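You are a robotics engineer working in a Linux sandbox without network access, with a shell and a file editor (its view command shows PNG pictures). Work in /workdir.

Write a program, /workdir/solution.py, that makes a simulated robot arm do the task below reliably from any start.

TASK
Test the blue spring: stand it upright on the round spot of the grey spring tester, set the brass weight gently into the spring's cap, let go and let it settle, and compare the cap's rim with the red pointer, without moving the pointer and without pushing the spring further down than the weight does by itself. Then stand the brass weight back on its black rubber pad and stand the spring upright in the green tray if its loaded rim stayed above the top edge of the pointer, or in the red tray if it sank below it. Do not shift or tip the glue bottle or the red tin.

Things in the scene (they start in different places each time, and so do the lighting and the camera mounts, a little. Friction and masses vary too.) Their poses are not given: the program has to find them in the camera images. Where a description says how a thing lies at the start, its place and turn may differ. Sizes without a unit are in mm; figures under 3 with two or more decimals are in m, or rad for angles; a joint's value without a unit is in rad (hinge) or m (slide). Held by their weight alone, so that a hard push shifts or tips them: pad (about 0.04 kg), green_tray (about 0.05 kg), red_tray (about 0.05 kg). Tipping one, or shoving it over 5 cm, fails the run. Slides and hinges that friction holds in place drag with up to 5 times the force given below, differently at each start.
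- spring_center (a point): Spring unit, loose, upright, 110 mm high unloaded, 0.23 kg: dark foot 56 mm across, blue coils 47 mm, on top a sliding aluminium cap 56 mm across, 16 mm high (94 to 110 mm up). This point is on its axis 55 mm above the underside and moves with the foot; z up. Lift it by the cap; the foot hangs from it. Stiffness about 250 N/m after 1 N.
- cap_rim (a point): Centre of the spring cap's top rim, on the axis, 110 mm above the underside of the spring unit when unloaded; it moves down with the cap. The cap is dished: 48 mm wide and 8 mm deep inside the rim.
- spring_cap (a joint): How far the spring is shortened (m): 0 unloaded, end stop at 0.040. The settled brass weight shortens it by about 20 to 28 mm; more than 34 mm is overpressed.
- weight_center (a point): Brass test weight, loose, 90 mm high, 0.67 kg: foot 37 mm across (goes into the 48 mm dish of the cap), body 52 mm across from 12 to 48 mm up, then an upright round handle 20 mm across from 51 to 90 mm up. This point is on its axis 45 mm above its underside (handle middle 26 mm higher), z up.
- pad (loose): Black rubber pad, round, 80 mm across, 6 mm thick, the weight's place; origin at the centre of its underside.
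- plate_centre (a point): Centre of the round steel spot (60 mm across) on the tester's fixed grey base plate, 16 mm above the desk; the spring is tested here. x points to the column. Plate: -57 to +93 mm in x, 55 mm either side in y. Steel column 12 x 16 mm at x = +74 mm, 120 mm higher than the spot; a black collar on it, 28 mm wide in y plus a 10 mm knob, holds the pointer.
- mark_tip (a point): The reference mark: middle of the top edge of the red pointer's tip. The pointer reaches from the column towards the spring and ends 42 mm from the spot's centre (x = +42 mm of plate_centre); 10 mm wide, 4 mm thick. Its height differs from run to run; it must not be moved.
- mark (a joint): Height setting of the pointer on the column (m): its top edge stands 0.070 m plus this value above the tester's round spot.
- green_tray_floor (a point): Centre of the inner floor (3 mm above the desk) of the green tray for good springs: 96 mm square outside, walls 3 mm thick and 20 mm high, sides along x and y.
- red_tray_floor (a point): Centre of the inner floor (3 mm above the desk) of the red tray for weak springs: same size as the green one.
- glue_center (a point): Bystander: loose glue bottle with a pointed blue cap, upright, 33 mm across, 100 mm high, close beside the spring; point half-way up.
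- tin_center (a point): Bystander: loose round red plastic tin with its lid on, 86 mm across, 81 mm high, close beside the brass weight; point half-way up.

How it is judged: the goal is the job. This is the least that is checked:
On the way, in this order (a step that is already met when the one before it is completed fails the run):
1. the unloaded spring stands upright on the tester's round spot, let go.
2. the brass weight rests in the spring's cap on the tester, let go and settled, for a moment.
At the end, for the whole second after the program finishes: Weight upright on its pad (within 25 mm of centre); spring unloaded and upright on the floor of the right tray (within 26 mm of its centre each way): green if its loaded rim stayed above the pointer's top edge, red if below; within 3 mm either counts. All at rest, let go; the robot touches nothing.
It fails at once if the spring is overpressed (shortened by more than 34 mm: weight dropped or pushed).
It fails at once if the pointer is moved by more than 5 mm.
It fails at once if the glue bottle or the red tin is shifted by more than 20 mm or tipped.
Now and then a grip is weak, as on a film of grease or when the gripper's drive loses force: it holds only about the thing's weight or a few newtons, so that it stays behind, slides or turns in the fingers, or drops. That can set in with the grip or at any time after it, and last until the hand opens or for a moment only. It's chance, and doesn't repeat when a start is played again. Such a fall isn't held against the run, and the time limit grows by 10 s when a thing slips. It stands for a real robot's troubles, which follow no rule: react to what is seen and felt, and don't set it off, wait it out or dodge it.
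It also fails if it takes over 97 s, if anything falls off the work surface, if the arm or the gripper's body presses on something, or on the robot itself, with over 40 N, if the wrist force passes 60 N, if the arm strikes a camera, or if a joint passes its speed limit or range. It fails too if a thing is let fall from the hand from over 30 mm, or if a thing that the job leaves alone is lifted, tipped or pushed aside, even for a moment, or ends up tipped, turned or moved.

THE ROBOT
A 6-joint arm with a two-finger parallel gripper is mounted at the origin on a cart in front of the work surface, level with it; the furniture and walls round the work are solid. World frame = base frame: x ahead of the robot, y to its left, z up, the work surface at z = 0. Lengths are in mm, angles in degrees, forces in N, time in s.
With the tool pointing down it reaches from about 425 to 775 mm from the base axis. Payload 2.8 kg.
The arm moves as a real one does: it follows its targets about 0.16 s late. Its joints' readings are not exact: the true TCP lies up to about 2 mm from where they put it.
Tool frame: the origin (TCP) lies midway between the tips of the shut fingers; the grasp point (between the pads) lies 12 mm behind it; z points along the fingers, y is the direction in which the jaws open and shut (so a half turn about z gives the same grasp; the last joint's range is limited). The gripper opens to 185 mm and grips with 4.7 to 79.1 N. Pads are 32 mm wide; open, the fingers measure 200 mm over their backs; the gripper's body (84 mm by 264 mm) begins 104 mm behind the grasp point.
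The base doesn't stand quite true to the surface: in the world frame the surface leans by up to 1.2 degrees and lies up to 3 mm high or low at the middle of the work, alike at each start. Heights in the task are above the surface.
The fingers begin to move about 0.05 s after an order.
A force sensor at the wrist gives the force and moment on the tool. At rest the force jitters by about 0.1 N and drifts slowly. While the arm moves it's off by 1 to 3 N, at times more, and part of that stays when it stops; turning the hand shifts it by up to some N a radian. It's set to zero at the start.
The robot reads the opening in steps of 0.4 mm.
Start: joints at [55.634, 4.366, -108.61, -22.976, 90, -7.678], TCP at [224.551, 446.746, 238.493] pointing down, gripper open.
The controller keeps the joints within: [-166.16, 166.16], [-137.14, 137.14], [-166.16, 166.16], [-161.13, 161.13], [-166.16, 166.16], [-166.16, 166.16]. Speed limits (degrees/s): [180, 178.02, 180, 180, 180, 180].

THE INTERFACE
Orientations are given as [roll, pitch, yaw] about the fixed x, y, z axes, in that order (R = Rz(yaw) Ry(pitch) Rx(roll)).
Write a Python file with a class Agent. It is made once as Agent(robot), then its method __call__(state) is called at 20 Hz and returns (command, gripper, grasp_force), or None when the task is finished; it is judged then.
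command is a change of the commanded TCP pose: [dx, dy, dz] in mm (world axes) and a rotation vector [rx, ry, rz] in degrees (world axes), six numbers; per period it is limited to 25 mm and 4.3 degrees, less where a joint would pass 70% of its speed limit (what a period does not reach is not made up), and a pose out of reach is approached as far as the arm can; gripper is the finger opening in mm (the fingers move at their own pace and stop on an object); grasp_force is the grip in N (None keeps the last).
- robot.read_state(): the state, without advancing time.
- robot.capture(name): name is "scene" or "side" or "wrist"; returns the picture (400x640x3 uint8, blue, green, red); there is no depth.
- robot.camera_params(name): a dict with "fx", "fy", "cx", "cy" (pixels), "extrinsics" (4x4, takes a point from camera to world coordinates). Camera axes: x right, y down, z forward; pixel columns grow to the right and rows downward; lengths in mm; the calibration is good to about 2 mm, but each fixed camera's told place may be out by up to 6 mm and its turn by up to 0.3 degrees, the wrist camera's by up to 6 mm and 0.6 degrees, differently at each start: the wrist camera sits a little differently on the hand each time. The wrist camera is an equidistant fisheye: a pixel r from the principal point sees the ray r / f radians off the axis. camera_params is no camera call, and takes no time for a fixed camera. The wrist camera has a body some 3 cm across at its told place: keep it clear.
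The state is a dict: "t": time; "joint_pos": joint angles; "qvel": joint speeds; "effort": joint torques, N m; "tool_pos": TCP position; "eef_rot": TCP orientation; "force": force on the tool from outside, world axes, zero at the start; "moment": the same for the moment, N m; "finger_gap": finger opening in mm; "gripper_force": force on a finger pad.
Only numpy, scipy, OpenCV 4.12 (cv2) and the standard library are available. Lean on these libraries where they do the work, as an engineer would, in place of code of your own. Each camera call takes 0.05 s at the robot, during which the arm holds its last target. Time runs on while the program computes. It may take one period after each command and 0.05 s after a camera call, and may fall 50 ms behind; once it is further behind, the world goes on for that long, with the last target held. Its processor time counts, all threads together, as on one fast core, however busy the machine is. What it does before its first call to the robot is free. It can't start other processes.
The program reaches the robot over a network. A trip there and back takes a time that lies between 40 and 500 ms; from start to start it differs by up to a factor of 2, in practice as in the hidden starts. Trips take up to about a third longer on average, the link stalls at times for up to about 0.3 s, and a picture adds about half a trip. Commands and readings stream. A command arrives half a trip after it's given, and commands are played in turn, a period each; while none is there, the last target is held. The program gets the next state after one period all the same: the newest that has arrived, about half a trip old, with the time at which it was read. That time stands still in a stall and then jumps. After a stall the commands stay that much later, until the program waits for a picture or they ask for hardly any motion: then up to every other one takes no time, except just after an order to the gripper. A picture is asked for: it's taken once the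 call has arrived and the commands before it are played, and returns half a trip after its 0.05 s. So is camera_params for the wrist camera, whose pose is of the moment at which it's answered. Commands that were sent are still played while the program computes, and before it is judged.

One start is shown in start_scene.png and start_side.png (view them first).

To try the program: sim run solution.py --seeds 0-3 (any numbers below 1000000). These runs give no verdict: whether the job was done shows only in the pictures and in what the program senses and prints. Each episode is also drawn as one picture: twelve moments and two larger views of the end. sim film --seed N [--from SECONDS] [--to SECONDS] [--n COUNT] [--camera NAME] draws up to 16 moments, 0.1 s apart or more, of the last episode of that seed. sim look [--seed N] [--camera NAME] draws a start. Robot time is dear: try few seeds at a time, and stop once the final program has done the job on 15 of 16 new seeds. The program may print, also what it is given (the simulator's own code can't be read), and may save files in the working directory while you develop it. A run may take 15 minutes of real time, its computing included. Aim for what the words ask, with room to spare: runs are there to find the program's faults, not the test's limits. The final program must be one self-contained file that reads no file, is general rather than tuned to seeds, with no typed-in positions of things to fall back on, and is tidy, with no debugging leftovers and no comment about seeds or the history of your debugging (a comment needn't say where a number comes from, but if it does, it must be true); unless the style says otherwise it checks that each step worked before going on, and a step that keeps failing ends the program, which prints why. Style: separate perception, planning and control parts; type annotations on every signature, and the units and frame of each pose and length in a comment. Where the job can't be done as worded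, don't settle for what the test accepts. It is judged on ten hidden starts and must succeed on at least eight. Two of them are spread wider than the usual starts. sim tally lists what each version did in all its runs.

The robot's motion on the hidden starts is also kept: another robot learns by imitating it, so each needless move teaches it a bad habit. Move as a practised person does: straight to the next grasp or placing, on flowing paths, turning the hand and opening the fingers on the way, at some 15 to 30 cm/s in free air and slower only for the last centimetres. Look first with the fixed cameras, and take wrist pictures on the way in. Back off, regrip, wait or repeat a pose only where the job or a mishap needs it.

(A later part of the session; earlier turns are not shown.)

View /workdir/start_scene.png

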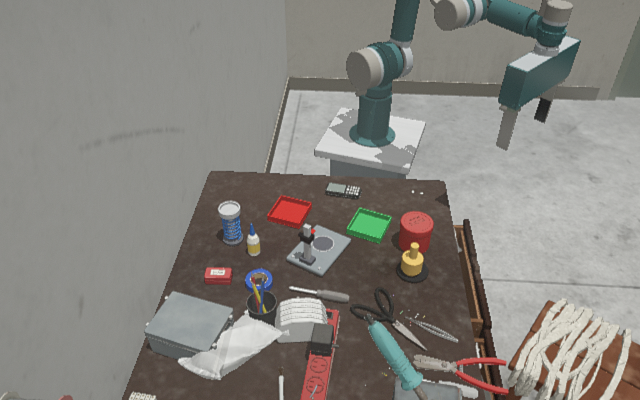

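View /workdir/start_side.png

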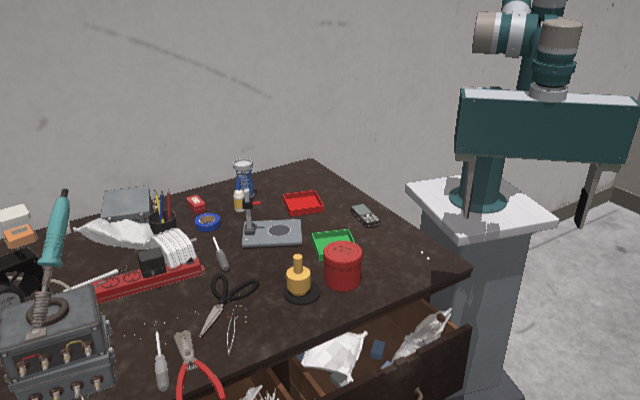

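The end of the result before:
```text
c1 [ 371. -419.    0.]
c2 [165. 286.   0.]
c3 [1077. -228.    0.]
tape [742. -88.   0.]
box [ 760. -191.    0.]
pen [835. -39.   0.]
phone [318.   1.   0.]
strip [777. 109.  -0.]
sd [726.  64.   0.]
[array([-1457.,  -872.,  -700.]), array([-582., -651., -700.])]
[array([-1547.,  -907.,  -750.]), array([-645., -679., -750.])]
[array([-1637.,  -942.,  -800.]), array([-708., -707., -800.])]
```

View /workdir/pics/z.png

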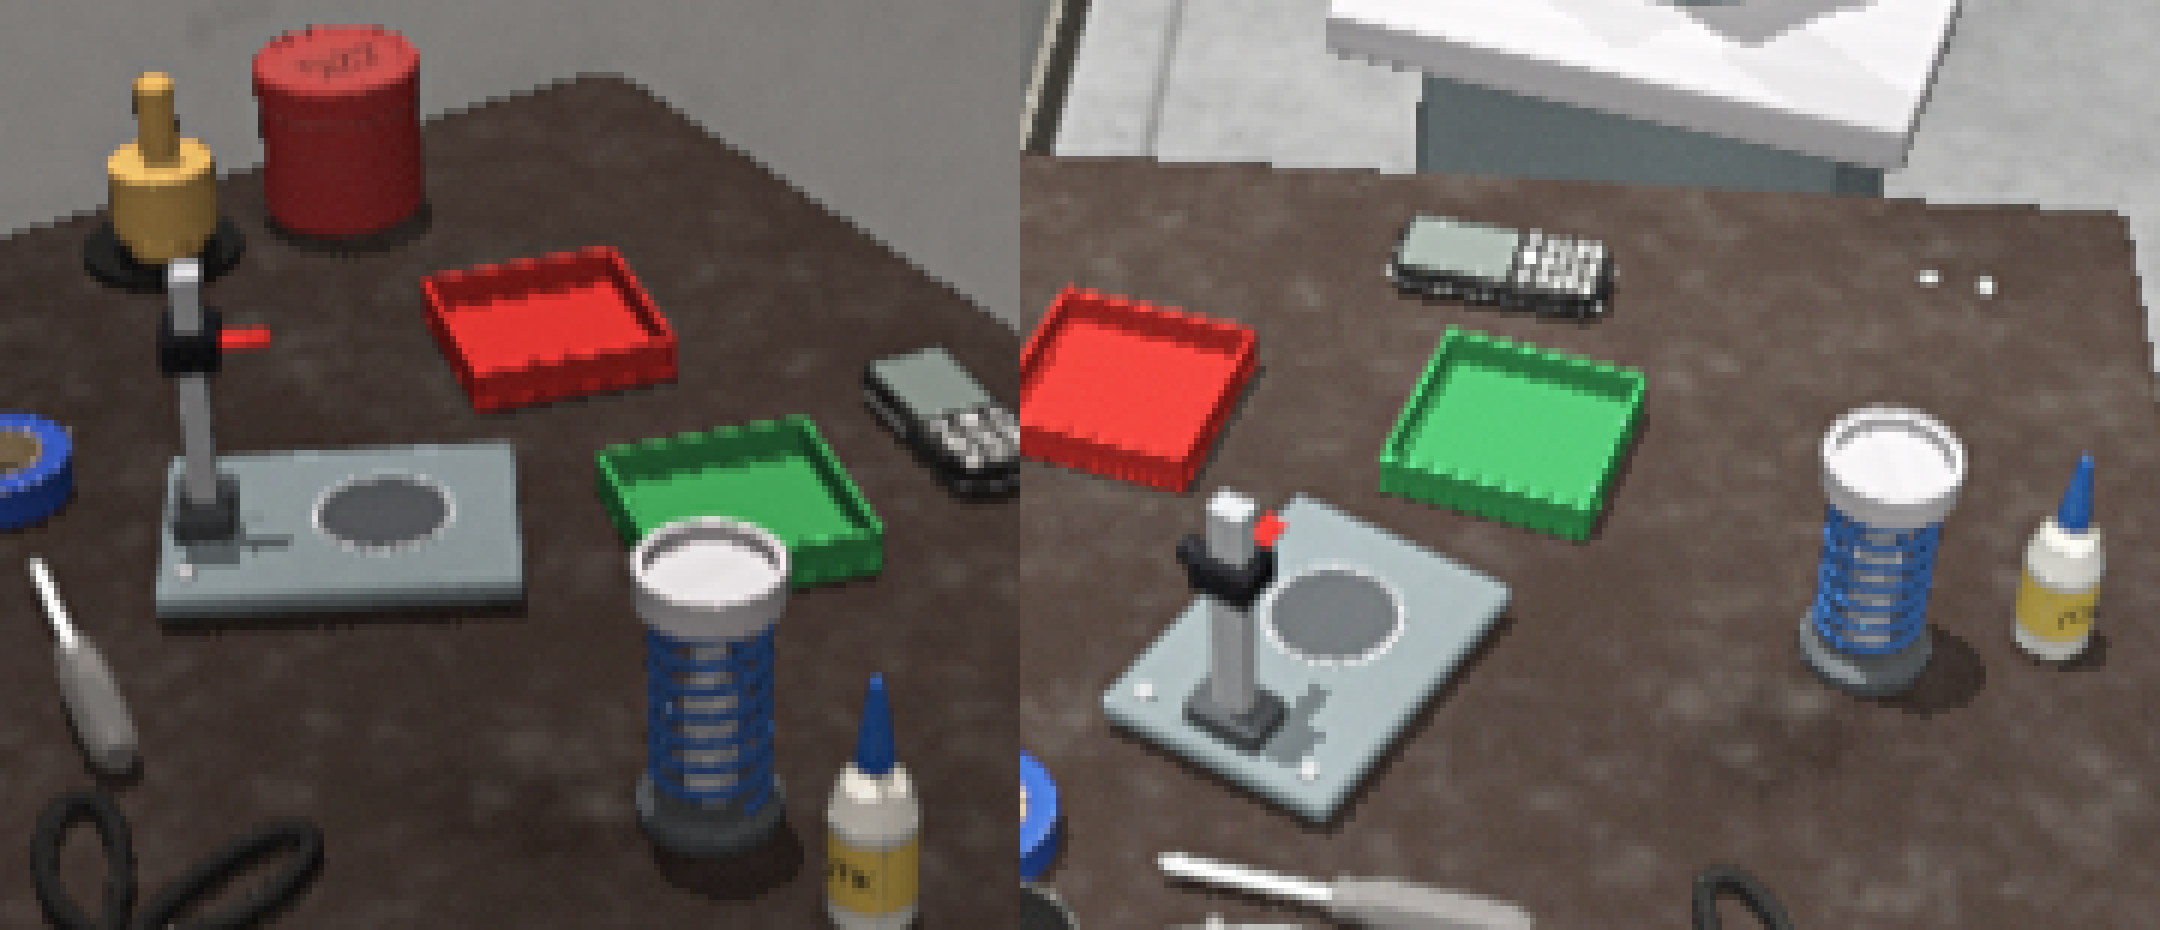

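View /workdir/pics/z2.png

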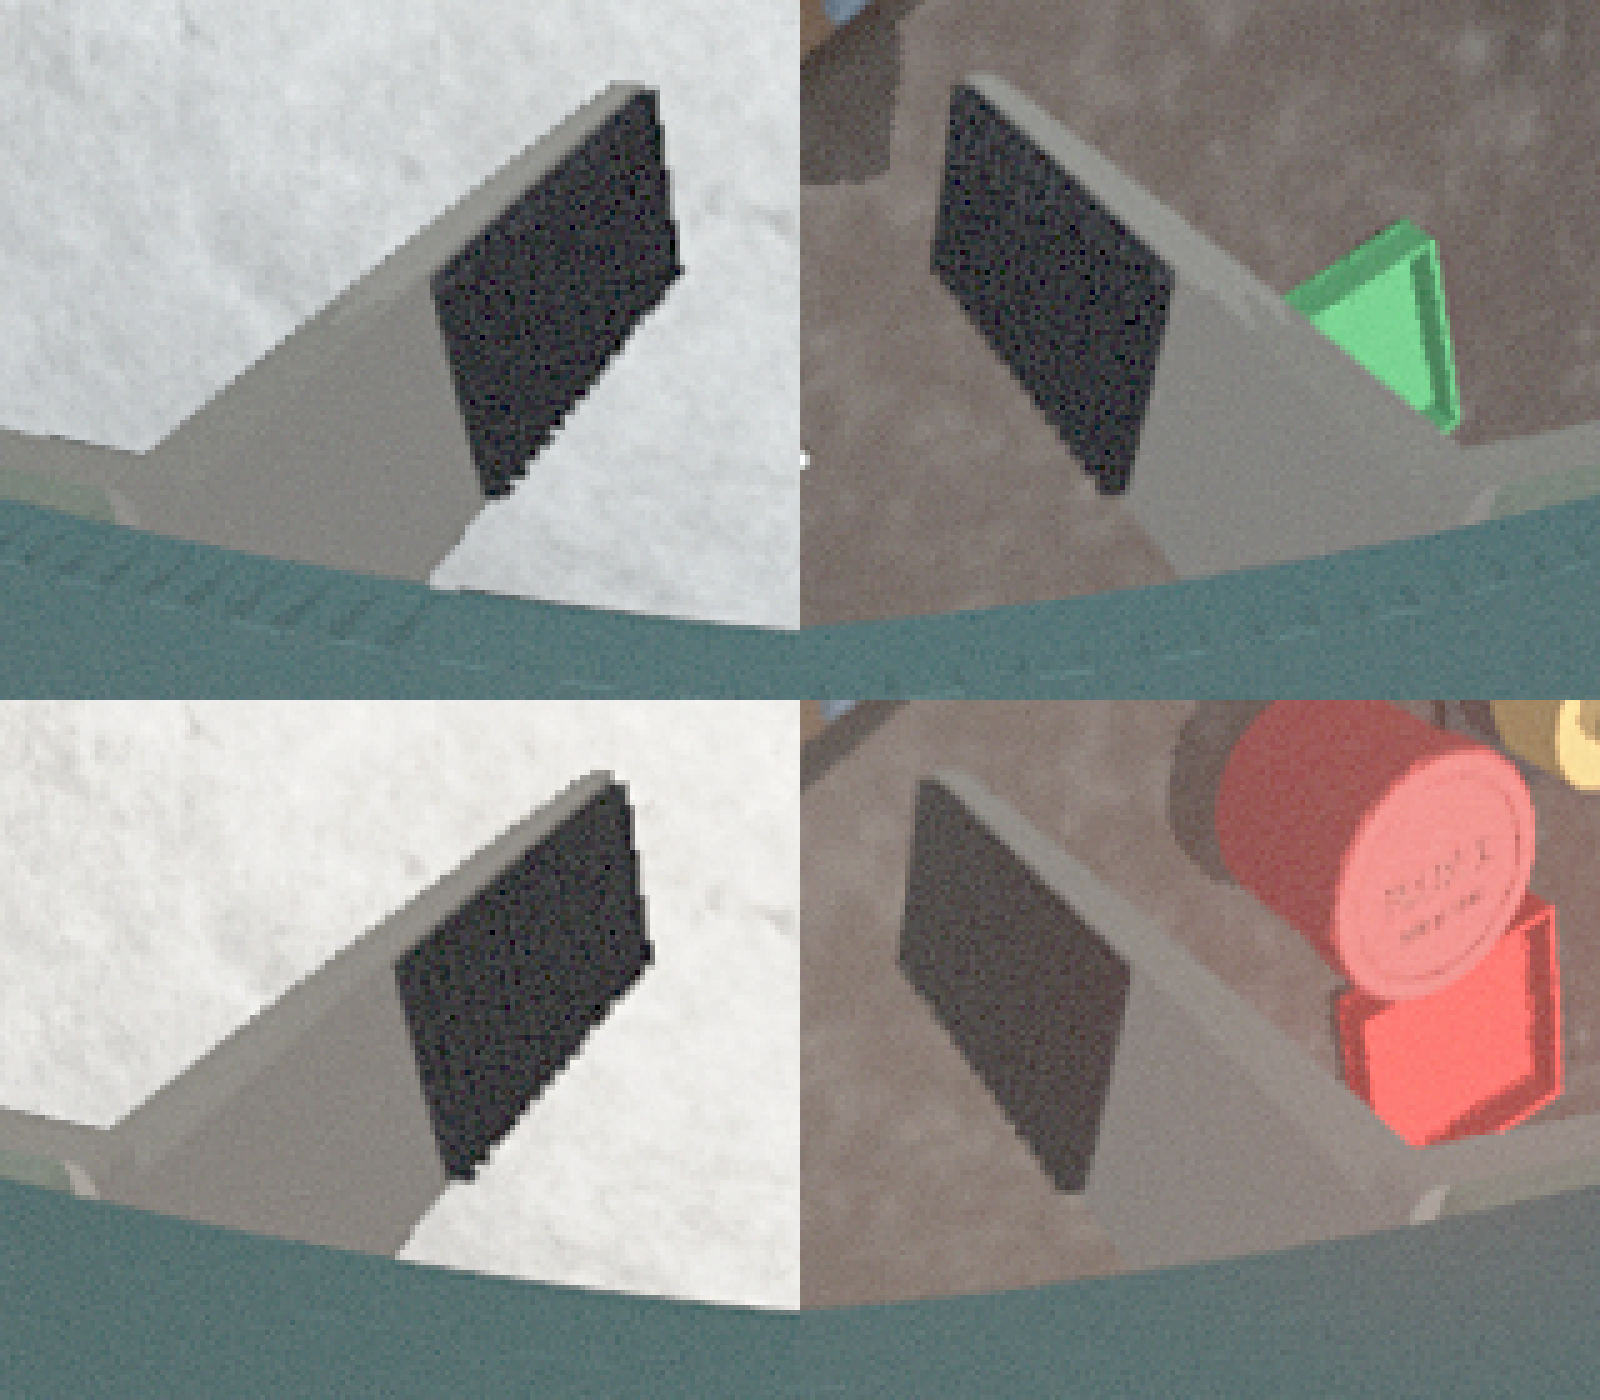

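```bash
cd /workdir; cat > dev/wall.py <<'E'
import pickle,cv2,numpy as np
D=[pickle.load(open(f'data/s{s}.pkl','rb')) for s in range(24)]
def samp(d,c,P):
    p=d[c+'_p'];E=p['extrinsics'];q=(P-E[:3,3])@E[:3,:3]
    u=(q[...,0]/q[...,2]*p['fx']+p['cx']).astype('f4');v=(q[...,1]/q[...,2]*p['fy']+p['cy']).astype('f4')
    g=cv2.cvtColor(d[c],cv2.COLOR_BGR2GRAY).astype('f4')
    g=g/cv2.GaussianBlur(g,(0,0),12)-1
    return cv2.remap(g,u,v,1,borderValue=0)
# desk top view
X,Y=np.meshgrid(np.arange(100,1200,2.),np.arange(-600,600,2.),indexing='ij')
P=np.dstack([X,Y,0*X]);o=[]
for c in ('scene','side'):
    acc=0
    for d in D:
        p=d[c+'_p'];E=p['extrinsics'];q=(P-E[:3,3])@E[:3,:3]
        acc=acc+cv2.remap(d[c],(q[...,0]/q[...,2]*p['fx']+p['cx']).astype('f4'),(q[...,1]/q[...,2]*p['fy']+p['cy']).astype('f4'),1).astype('f4')
    im=(acc/24*1.4).clip(0,255).astype('u1'); im[::50]=(0,255,255); im[:,::50]=(0,255,255); o.append(im)
cv2.imwrite('pics/z2.png',cv2.resize(np.hstack(o),None,fx=1.5,fy=1.5))
a=np.radians(15.3);t=np.array([np.cos(a),np.sin(a),0]);n=np.array([np.sin(a),-np.cos(a),0])
S,Z=np.meshgrid(np.arange(0,1300,3.),np.arange(600,50,-3.))
best=[]
for dist in range(460,760,10):
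    P=S[...,None]*t+dist*n+Z[...,None]*[0,0,1]
    A=[np.mean([samp(d,c,P) for d in D[:12]],0).clip(-.05,.05) for c in ('scene','side')]
    cc=np.corrcoef(A[0].ravel(),A[1].ravel())[0,1];print(dist,round(cc,3));best.append((cc,A))
A=max(best,key=lambda b:b[0])[1]
cv2.imwrite('pics/z.png',cv2.resize((np.vstack(A)*2500+128).astype('u1'),None,fx=2,fy=2))
print(np.array([371,-419,0])@n,np.array([1077,-228,0])@n)
E
python3 dev/wall.py
```

View /workdir/pics/z.png

View /workdir/pics/z2.png

```text
460 -0.19
470 -0.15
480 -0.013
490 0.366
500 0.427
510 0.454
520 0.557
530 0.65
540 0.482
550 0.339
560 0.314
570 0.312
580 0.284
590 0.258
600 0.227
610 0.202
620 0.189
630 0.184
640 0.174
650 0.147
660 0.124
670 0.102
680 0.072
690 0.048
700 0.046
710 0.051
720 0.051
730 0.028
740 0.007
750 -0.007
502.04645987097075 504.1103662210846
```

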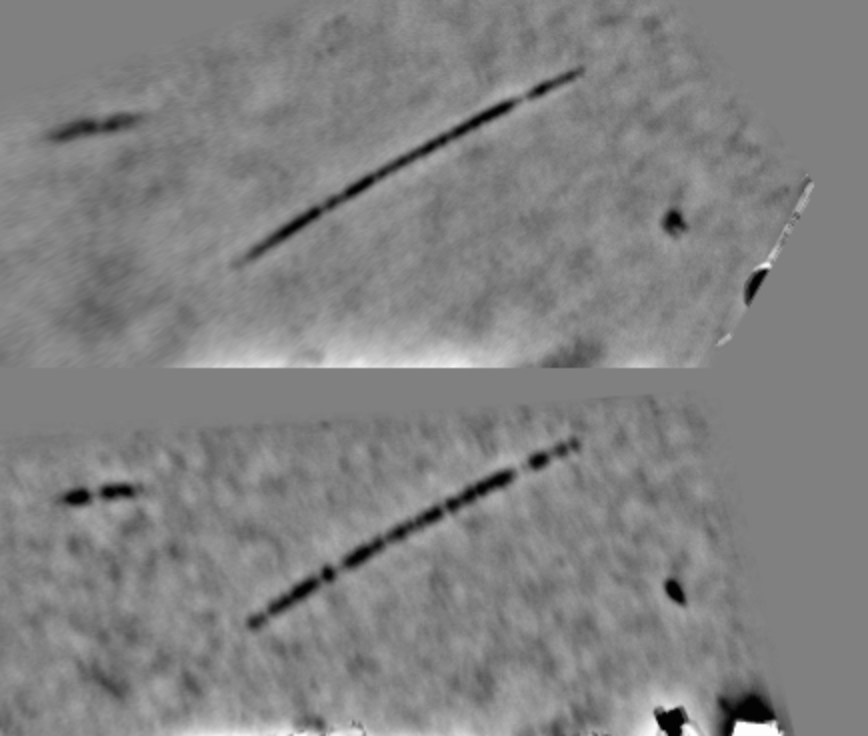

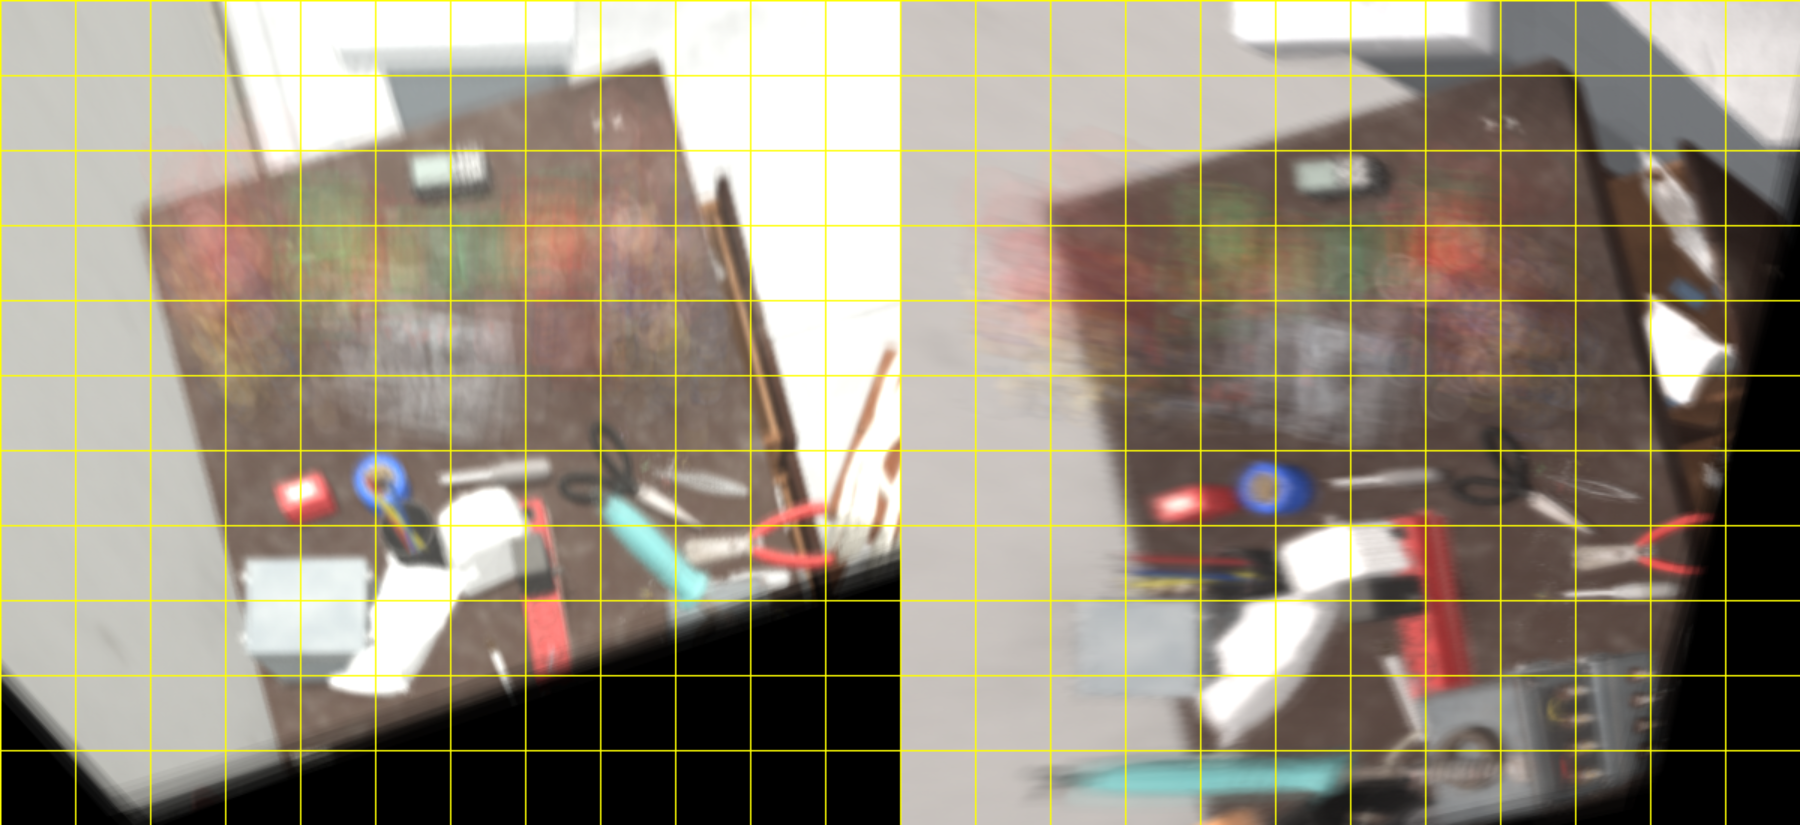

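```bash
cd /workdir; cat > dev/coarse.py <<'E'
import pickle,cv2,numpy as np,time
STEP=3.
GX,GY=np.meshgrid(np.arange(240,830,STEP),np.arange(-480,480,STEP),indexing='ij')
def proj(p,P):
    E=p['extrinsics'];q=(P-E[:3,3])@E[:3,:3]
    return (q[...,:2]/q[...,2:]*p['fx']+[p['cx'],p['cy']]).astype('f4')
def warp(p,m,z):
    uv=proj(p,np.dstack([GX,GY,GX*0+z]));return cv2.remap(m,uv,None,1)
def ramp(v,a,b): return np.clip((v-a)/(b-a),0,1)
def masks(im,p):
    b,g,r=cv2.split(im.astype('f4'))
    desk=np.median(warp(p,b,0)[30:130,70:250])
    return dict(red=ramp((r-np.maximum(g,b))/(r+10),.3,.45),green=ramp((g-np.maximum(r,b))/(g+10),.15,.3),
      blue=ramp((b-r)/(b+10),.2,.4),brass=ramp((g-b)/(g+10),.2,.35)*ramp(r-g,-5,5),
      pale=ramp(b/desk,1.4,1.9)*ramp(abs(b-r)/(b+r),.2,.12))
K=np.arange(-40,41)*STEP;KX,KY=np.meshgrid(K,K,indexing='ij')
def disc(r,cx=0,yaw=0):
    k=(np.hypot(KX-cx*np.cos(yaw),KY-cx*np.sin(yaw))<=r).astype('f4');return k
def rect(x0,x1,hy,yaw):
    u=KX*np.cos(yaw)+KY*np.sin(yaw);v=-KX*np.sin(yaw)+KY*np.cos(yaw)
    return ((u>=x0)&(u<=x1)&(abs(v)<=hy)).astype('f4')
def detect(d):
    P=[d['scene_p'],d['side_p']];M=[masks(d['scene'],P[0]),masks(d['side'],P[1])]
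    reach=(np.hypot(GX,GY)>340)&(np.hypot(GX,GY)<790)
    def layer(c,z): return sum(warp(p,m[c],z) for p,m in zip(P,M))/2
    def f(l,k): return cv2.filter2D(l,-1,k,borderType=cv2.BORDER_CONSTANT)
    def peak(s):
        s=cv2.GaussianBlur(s,(0,0),1.5)*reach;i=np.unravel_index(s.argmax(),s.shape);return s[i],GX[i],GY[i]
    def erase(x,y,r,z0,z1,cs):
        a=np.linspace(0,6.28,20);pts=np.array([[x+r*np.cos(t),y+r*np.sin(t),z] for t in a for z in (z0,z1)])
        for p,m in zip(P,M):
            for c in cs: cv2.fillConvexPoly(m[c],cv2.convexHull(proj(p,pts).round().astype('i4')),.3)
    out={}
    for n,sl,(r,h) in (('tin',[('red',5,41),('red',40,41),('red',78,43)],(43,81)),
        ('weight',[('brass',22,26),('brass',52,26),('brass',75,10),('brass',93,10)],(26,96)),
        ('spring',[('blue',25,23),('blue',55,23),('blue',75,23),('pale',98,28),('pale',108,28)],(28,110)),
        ('glue',[('brass',15,16),('brass',32,16),('pale',58,14),('blue',80,5)],(16,70))):
        s=np.prod([f(layer(c,z),disc(rr)/disc(rr).sum()).clip(0)+.05 for c,z,rr in sl],0)**(1/len(sl))
        out[n]=(*peak(s),0); erase(*out[n][1:3],r,0,h,{c for c,_,_ in sl}-{'blue'})
    for n in ('green','red'):
        l=layer(n,10);res=[]
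        for yaw in np.radians(np.arange(-45,45,7.5)):
            a=rect(-50,50,50,yaw);b=rect(-68,68,68,yaw)-a
            res.append((*peak(f(l,a/a.sum()-.5*b/b.sum())),yaw))
        out[n]=max(res)
    l=layer('pale',14);res=[]
    for yaw in np.radians(np.arange(-90,90,6)):
        a=rect(-57,93,55,yaw);b=rect(-72,108,70,yaw)-a;sp=disc(28);a=a-sp
        res.append((*peak(f(l,a/a.sum()-.6*b/b.sum()-.15*sp/sp.sum())),yaw))
    out['tester']=max(res)
    return out
if __name__=='__main__':
  t=[]
  for s in range(24):
    d=pickle.load(open(f'data/s{s}.pkl','rb'));t0=time.process_time();o=detect(d)
    print(s,round(time.process_time()-t0,2),' | '.join(f'{n} {v[0]:.2f} {v[1]:.0f} {v[2]:.0f}'+(f' {np.degrees(v[3]):.0f}' if v[3] else '') for n,v in o.items()))
    im=d['scene'].copy();im=cv2.resize(im,None,fx=1.5,fy=1.5)
    for n,v in o.items():
        z=dict(tin=81,weight=96,spring=110,glue=100,tester=16).get(n,3)
        cv2.circle(im,tuple((proj(d['scene_p'],np.array([v[1],v[2],z]))*1.5+.25).round().astype(int).tolist()),2,(255,0,255),-1)
    t.append(im[210:450,250:730])
  cv2.imwrite('pics/z.png',np.vstack([np.hstack(t[i:i+4]) for i in range(0,24,4)]))
E
python3 dev/coarse.py
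```

View /workdir/pics/z.png

```text
0 0.29 tin 0.92 432 -240 | weight 0.79 534 -261 | spring 0.71 555 330 | glue 0.68 639 345 | green 0.81 465 108 | red 0.79 435 -114 7 | tester 0.55 579 -63 -12
1 0.27 tin 0.97 489 225 | weight 0.95 591 219 | spring 0.62 645 -192 | glue 0.44 645 -270 | green 0.77 408 -159 | red 0.73 528 84 -7 | tester 0.57 564 -90 12
2 0.28 tin 0.92 342 252 | weight 0.95 447 249 | spring 0.66 657 -276 | glue 0.42 579 -288 | green 0.81 399 -165 -7 | red 0.82 579 183 | tester 0.57 522 -99 -12
3 0.26 tin 0.95 561 -288 | weight 0.69 660 -252 | spring 0.71 588 342 | glue 0.67 609 264 | green 0.79 444 -27 7 | red 0.78 447 -165 | tester 0.56 591 -126
4 0.25 tin 0.90 375 216 | weight 0.94 480 246 | spring 0.62 570 -210 | glue 0.61 501 -171 | green 0.81 438 63 7 | red 0.80 447 -75 | tester 0.54 597 0 -12
5 0.26 tin 0.98 531 261 | weight 0.96 636 246 | spring 0.63 534 -255 | glue 0.56 495 -183 | green 0.75 432 153 -7 | red 0.80 474 -75 | tester 0.57 576 84 -6
6 0.26 tin 0.94 366 -204 | weight 0.76 462 -225 | spring 0.68 624 300 | glue 0.64 696 330 | green 0.81 438 -93 | red 0.81 405 117 -7 | tester 0.60 555 57
7 0.26 tin 0.97 534 -231 | weight 0.93 633 -255 | spring 0.64 654 282 | glue 0.75 612 354 | green 0.79 435 -135 7 | red 0.79 561 165 -7 | tester 0.56 492 36 -6
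8 0.26 tin 0.97 501 -264 | weight 0.79 594 -288 | spring 0.59 561 216 | glue 0.63 552 297 | green 0.79 387 165 -7 | red 0.70 492 -141 | tester 0.50 495 15 12
9 0.26 tin 0.92 528 -288 | weight 0.72 630 -267 | spring 0.71 543 258 | glue 0.71 489 321 | green 0.81 411 -156 -7 | red 0.82 417 153 -7 | tester 0.53 585 -78 6
10 0.27 tin 0.95 462 240 | weight 0.96 558 273 | spring 0.57 591 -129 | glue 0.55 669 -156 | green 0.70 438 81 | red 0.80 480 -90 | tester 0.60 594 33 -12
11 0.27 tin 0.96 444 -282 | weight 0.87 549 -294 | spring 0.76 435 231 | glue 0.66 516 225 | green 0.78 456 -30 7 | red 0.77 450 -171 7 | tester 0.58 570 -90 -12
12 0.27 tin 0.89 486 -264 | weight 0.78 582 -231 | spring 0.71 621 234 | glue 0.50 537 228 | green 0.76 414 -147 7 | red 0.80 414 186 -7 | tester 0.59 543 -81 -12
13 0.27 tin 0.98 519 -240 | weight 0.85 624 -222 | spring 0.73 603 144 | glue 0.66 633 216 | green 0.79 444 54 7 | red 0.79 408 -132 -7 | tester 0.54 297 -426
14 0.27 tin 0.94 534 276 | weight 0.97 633 300 | spring 0.61 510 -258 | glue 0.63 567 -201 | green 0.79 471 -108 -7 | red 0.69 450 156 7 | tester 0.65 606 36 12
15 0.27 tin 0.94 546 -300 | weight 0.83 645 -270 | spring 0.69 528 222 | glue 0.70 492 297 | green 0.71 450 42 | red 0.79 486 -132 | tester 0.60 600 12 -12
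16 0.28 tin 0.97 438 -276 | weight 0.89 540 -294 | spring 0.71 636 336 | glue 0.72 576 279 | green 0.81 471 -162 -7 | red 0.80 444 168 -7 | tester 0.58 603 15
17 0.26 tin 0.97 498 294 | weight 0.97 606 291 | spring 0.66 597 -219 | glue 0.54 543 -285 | green 0.78 390 -186 7 | red 0.78 453 120 -7 | tester 0.61 522 -63
18 0.25 tin 0.95 492 -294 | weight 0.78 597 -297 | spring 0.62 540 162 | glue 0.59 579 231 | green 0.81 501 -183 | red 0.63 423 120 7 | tester 0.59 558 -42 -12
19 0.26 tin 0.97 504 -216 | weight 0.87 609 -234 | spring 0.71 588 138 | glue 0.70 558 213 | green 0.80 480 -84 | red 0.62 456 84 -7 | tester 0.48 297 -426
20 0.26 tin 0.98 414 -315 | weight 0.92 516 -309 | spring 0.70 486 294 | glue 0.76 561 261 | green 0.66 510 -174 | red 0.67 414 126 -7 | tester 0.58 468 -24
21 0.27 tin 0.93 396 -213 | weight 0.83 495 -201 | spring 0.73 531 261 | glue 0.72 465 312 | green 0.80 390 144 7 | red 0.79 447 -84 7 | tester 0.54 603 3 -12
22 0.26 tin 0.87 405 288 | weight 0.96 501 270 | spring 0.52 462 -135 | glue 0.73 381 -114 | green 0.81 453 -21 -7 | red 0.76 468 132 | tester 0.63 588 30 6
23 0.27 tin 0.96 474 -309 | weight 0.88 570 -306 | spring 0.74 525 231 | glue 0.73 573 300 | green 0.80 486 -90 7 | red 0.73 423 117 | tester 0.62 597 45 -12
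/workdir/dev/coarse.py:15: RuntimeWarning: invalid value encountered in divide
  pale=ramp(b/desk,1.4,1.9)*ramp(abs(b-r)/(b+r),.2,.12))
```

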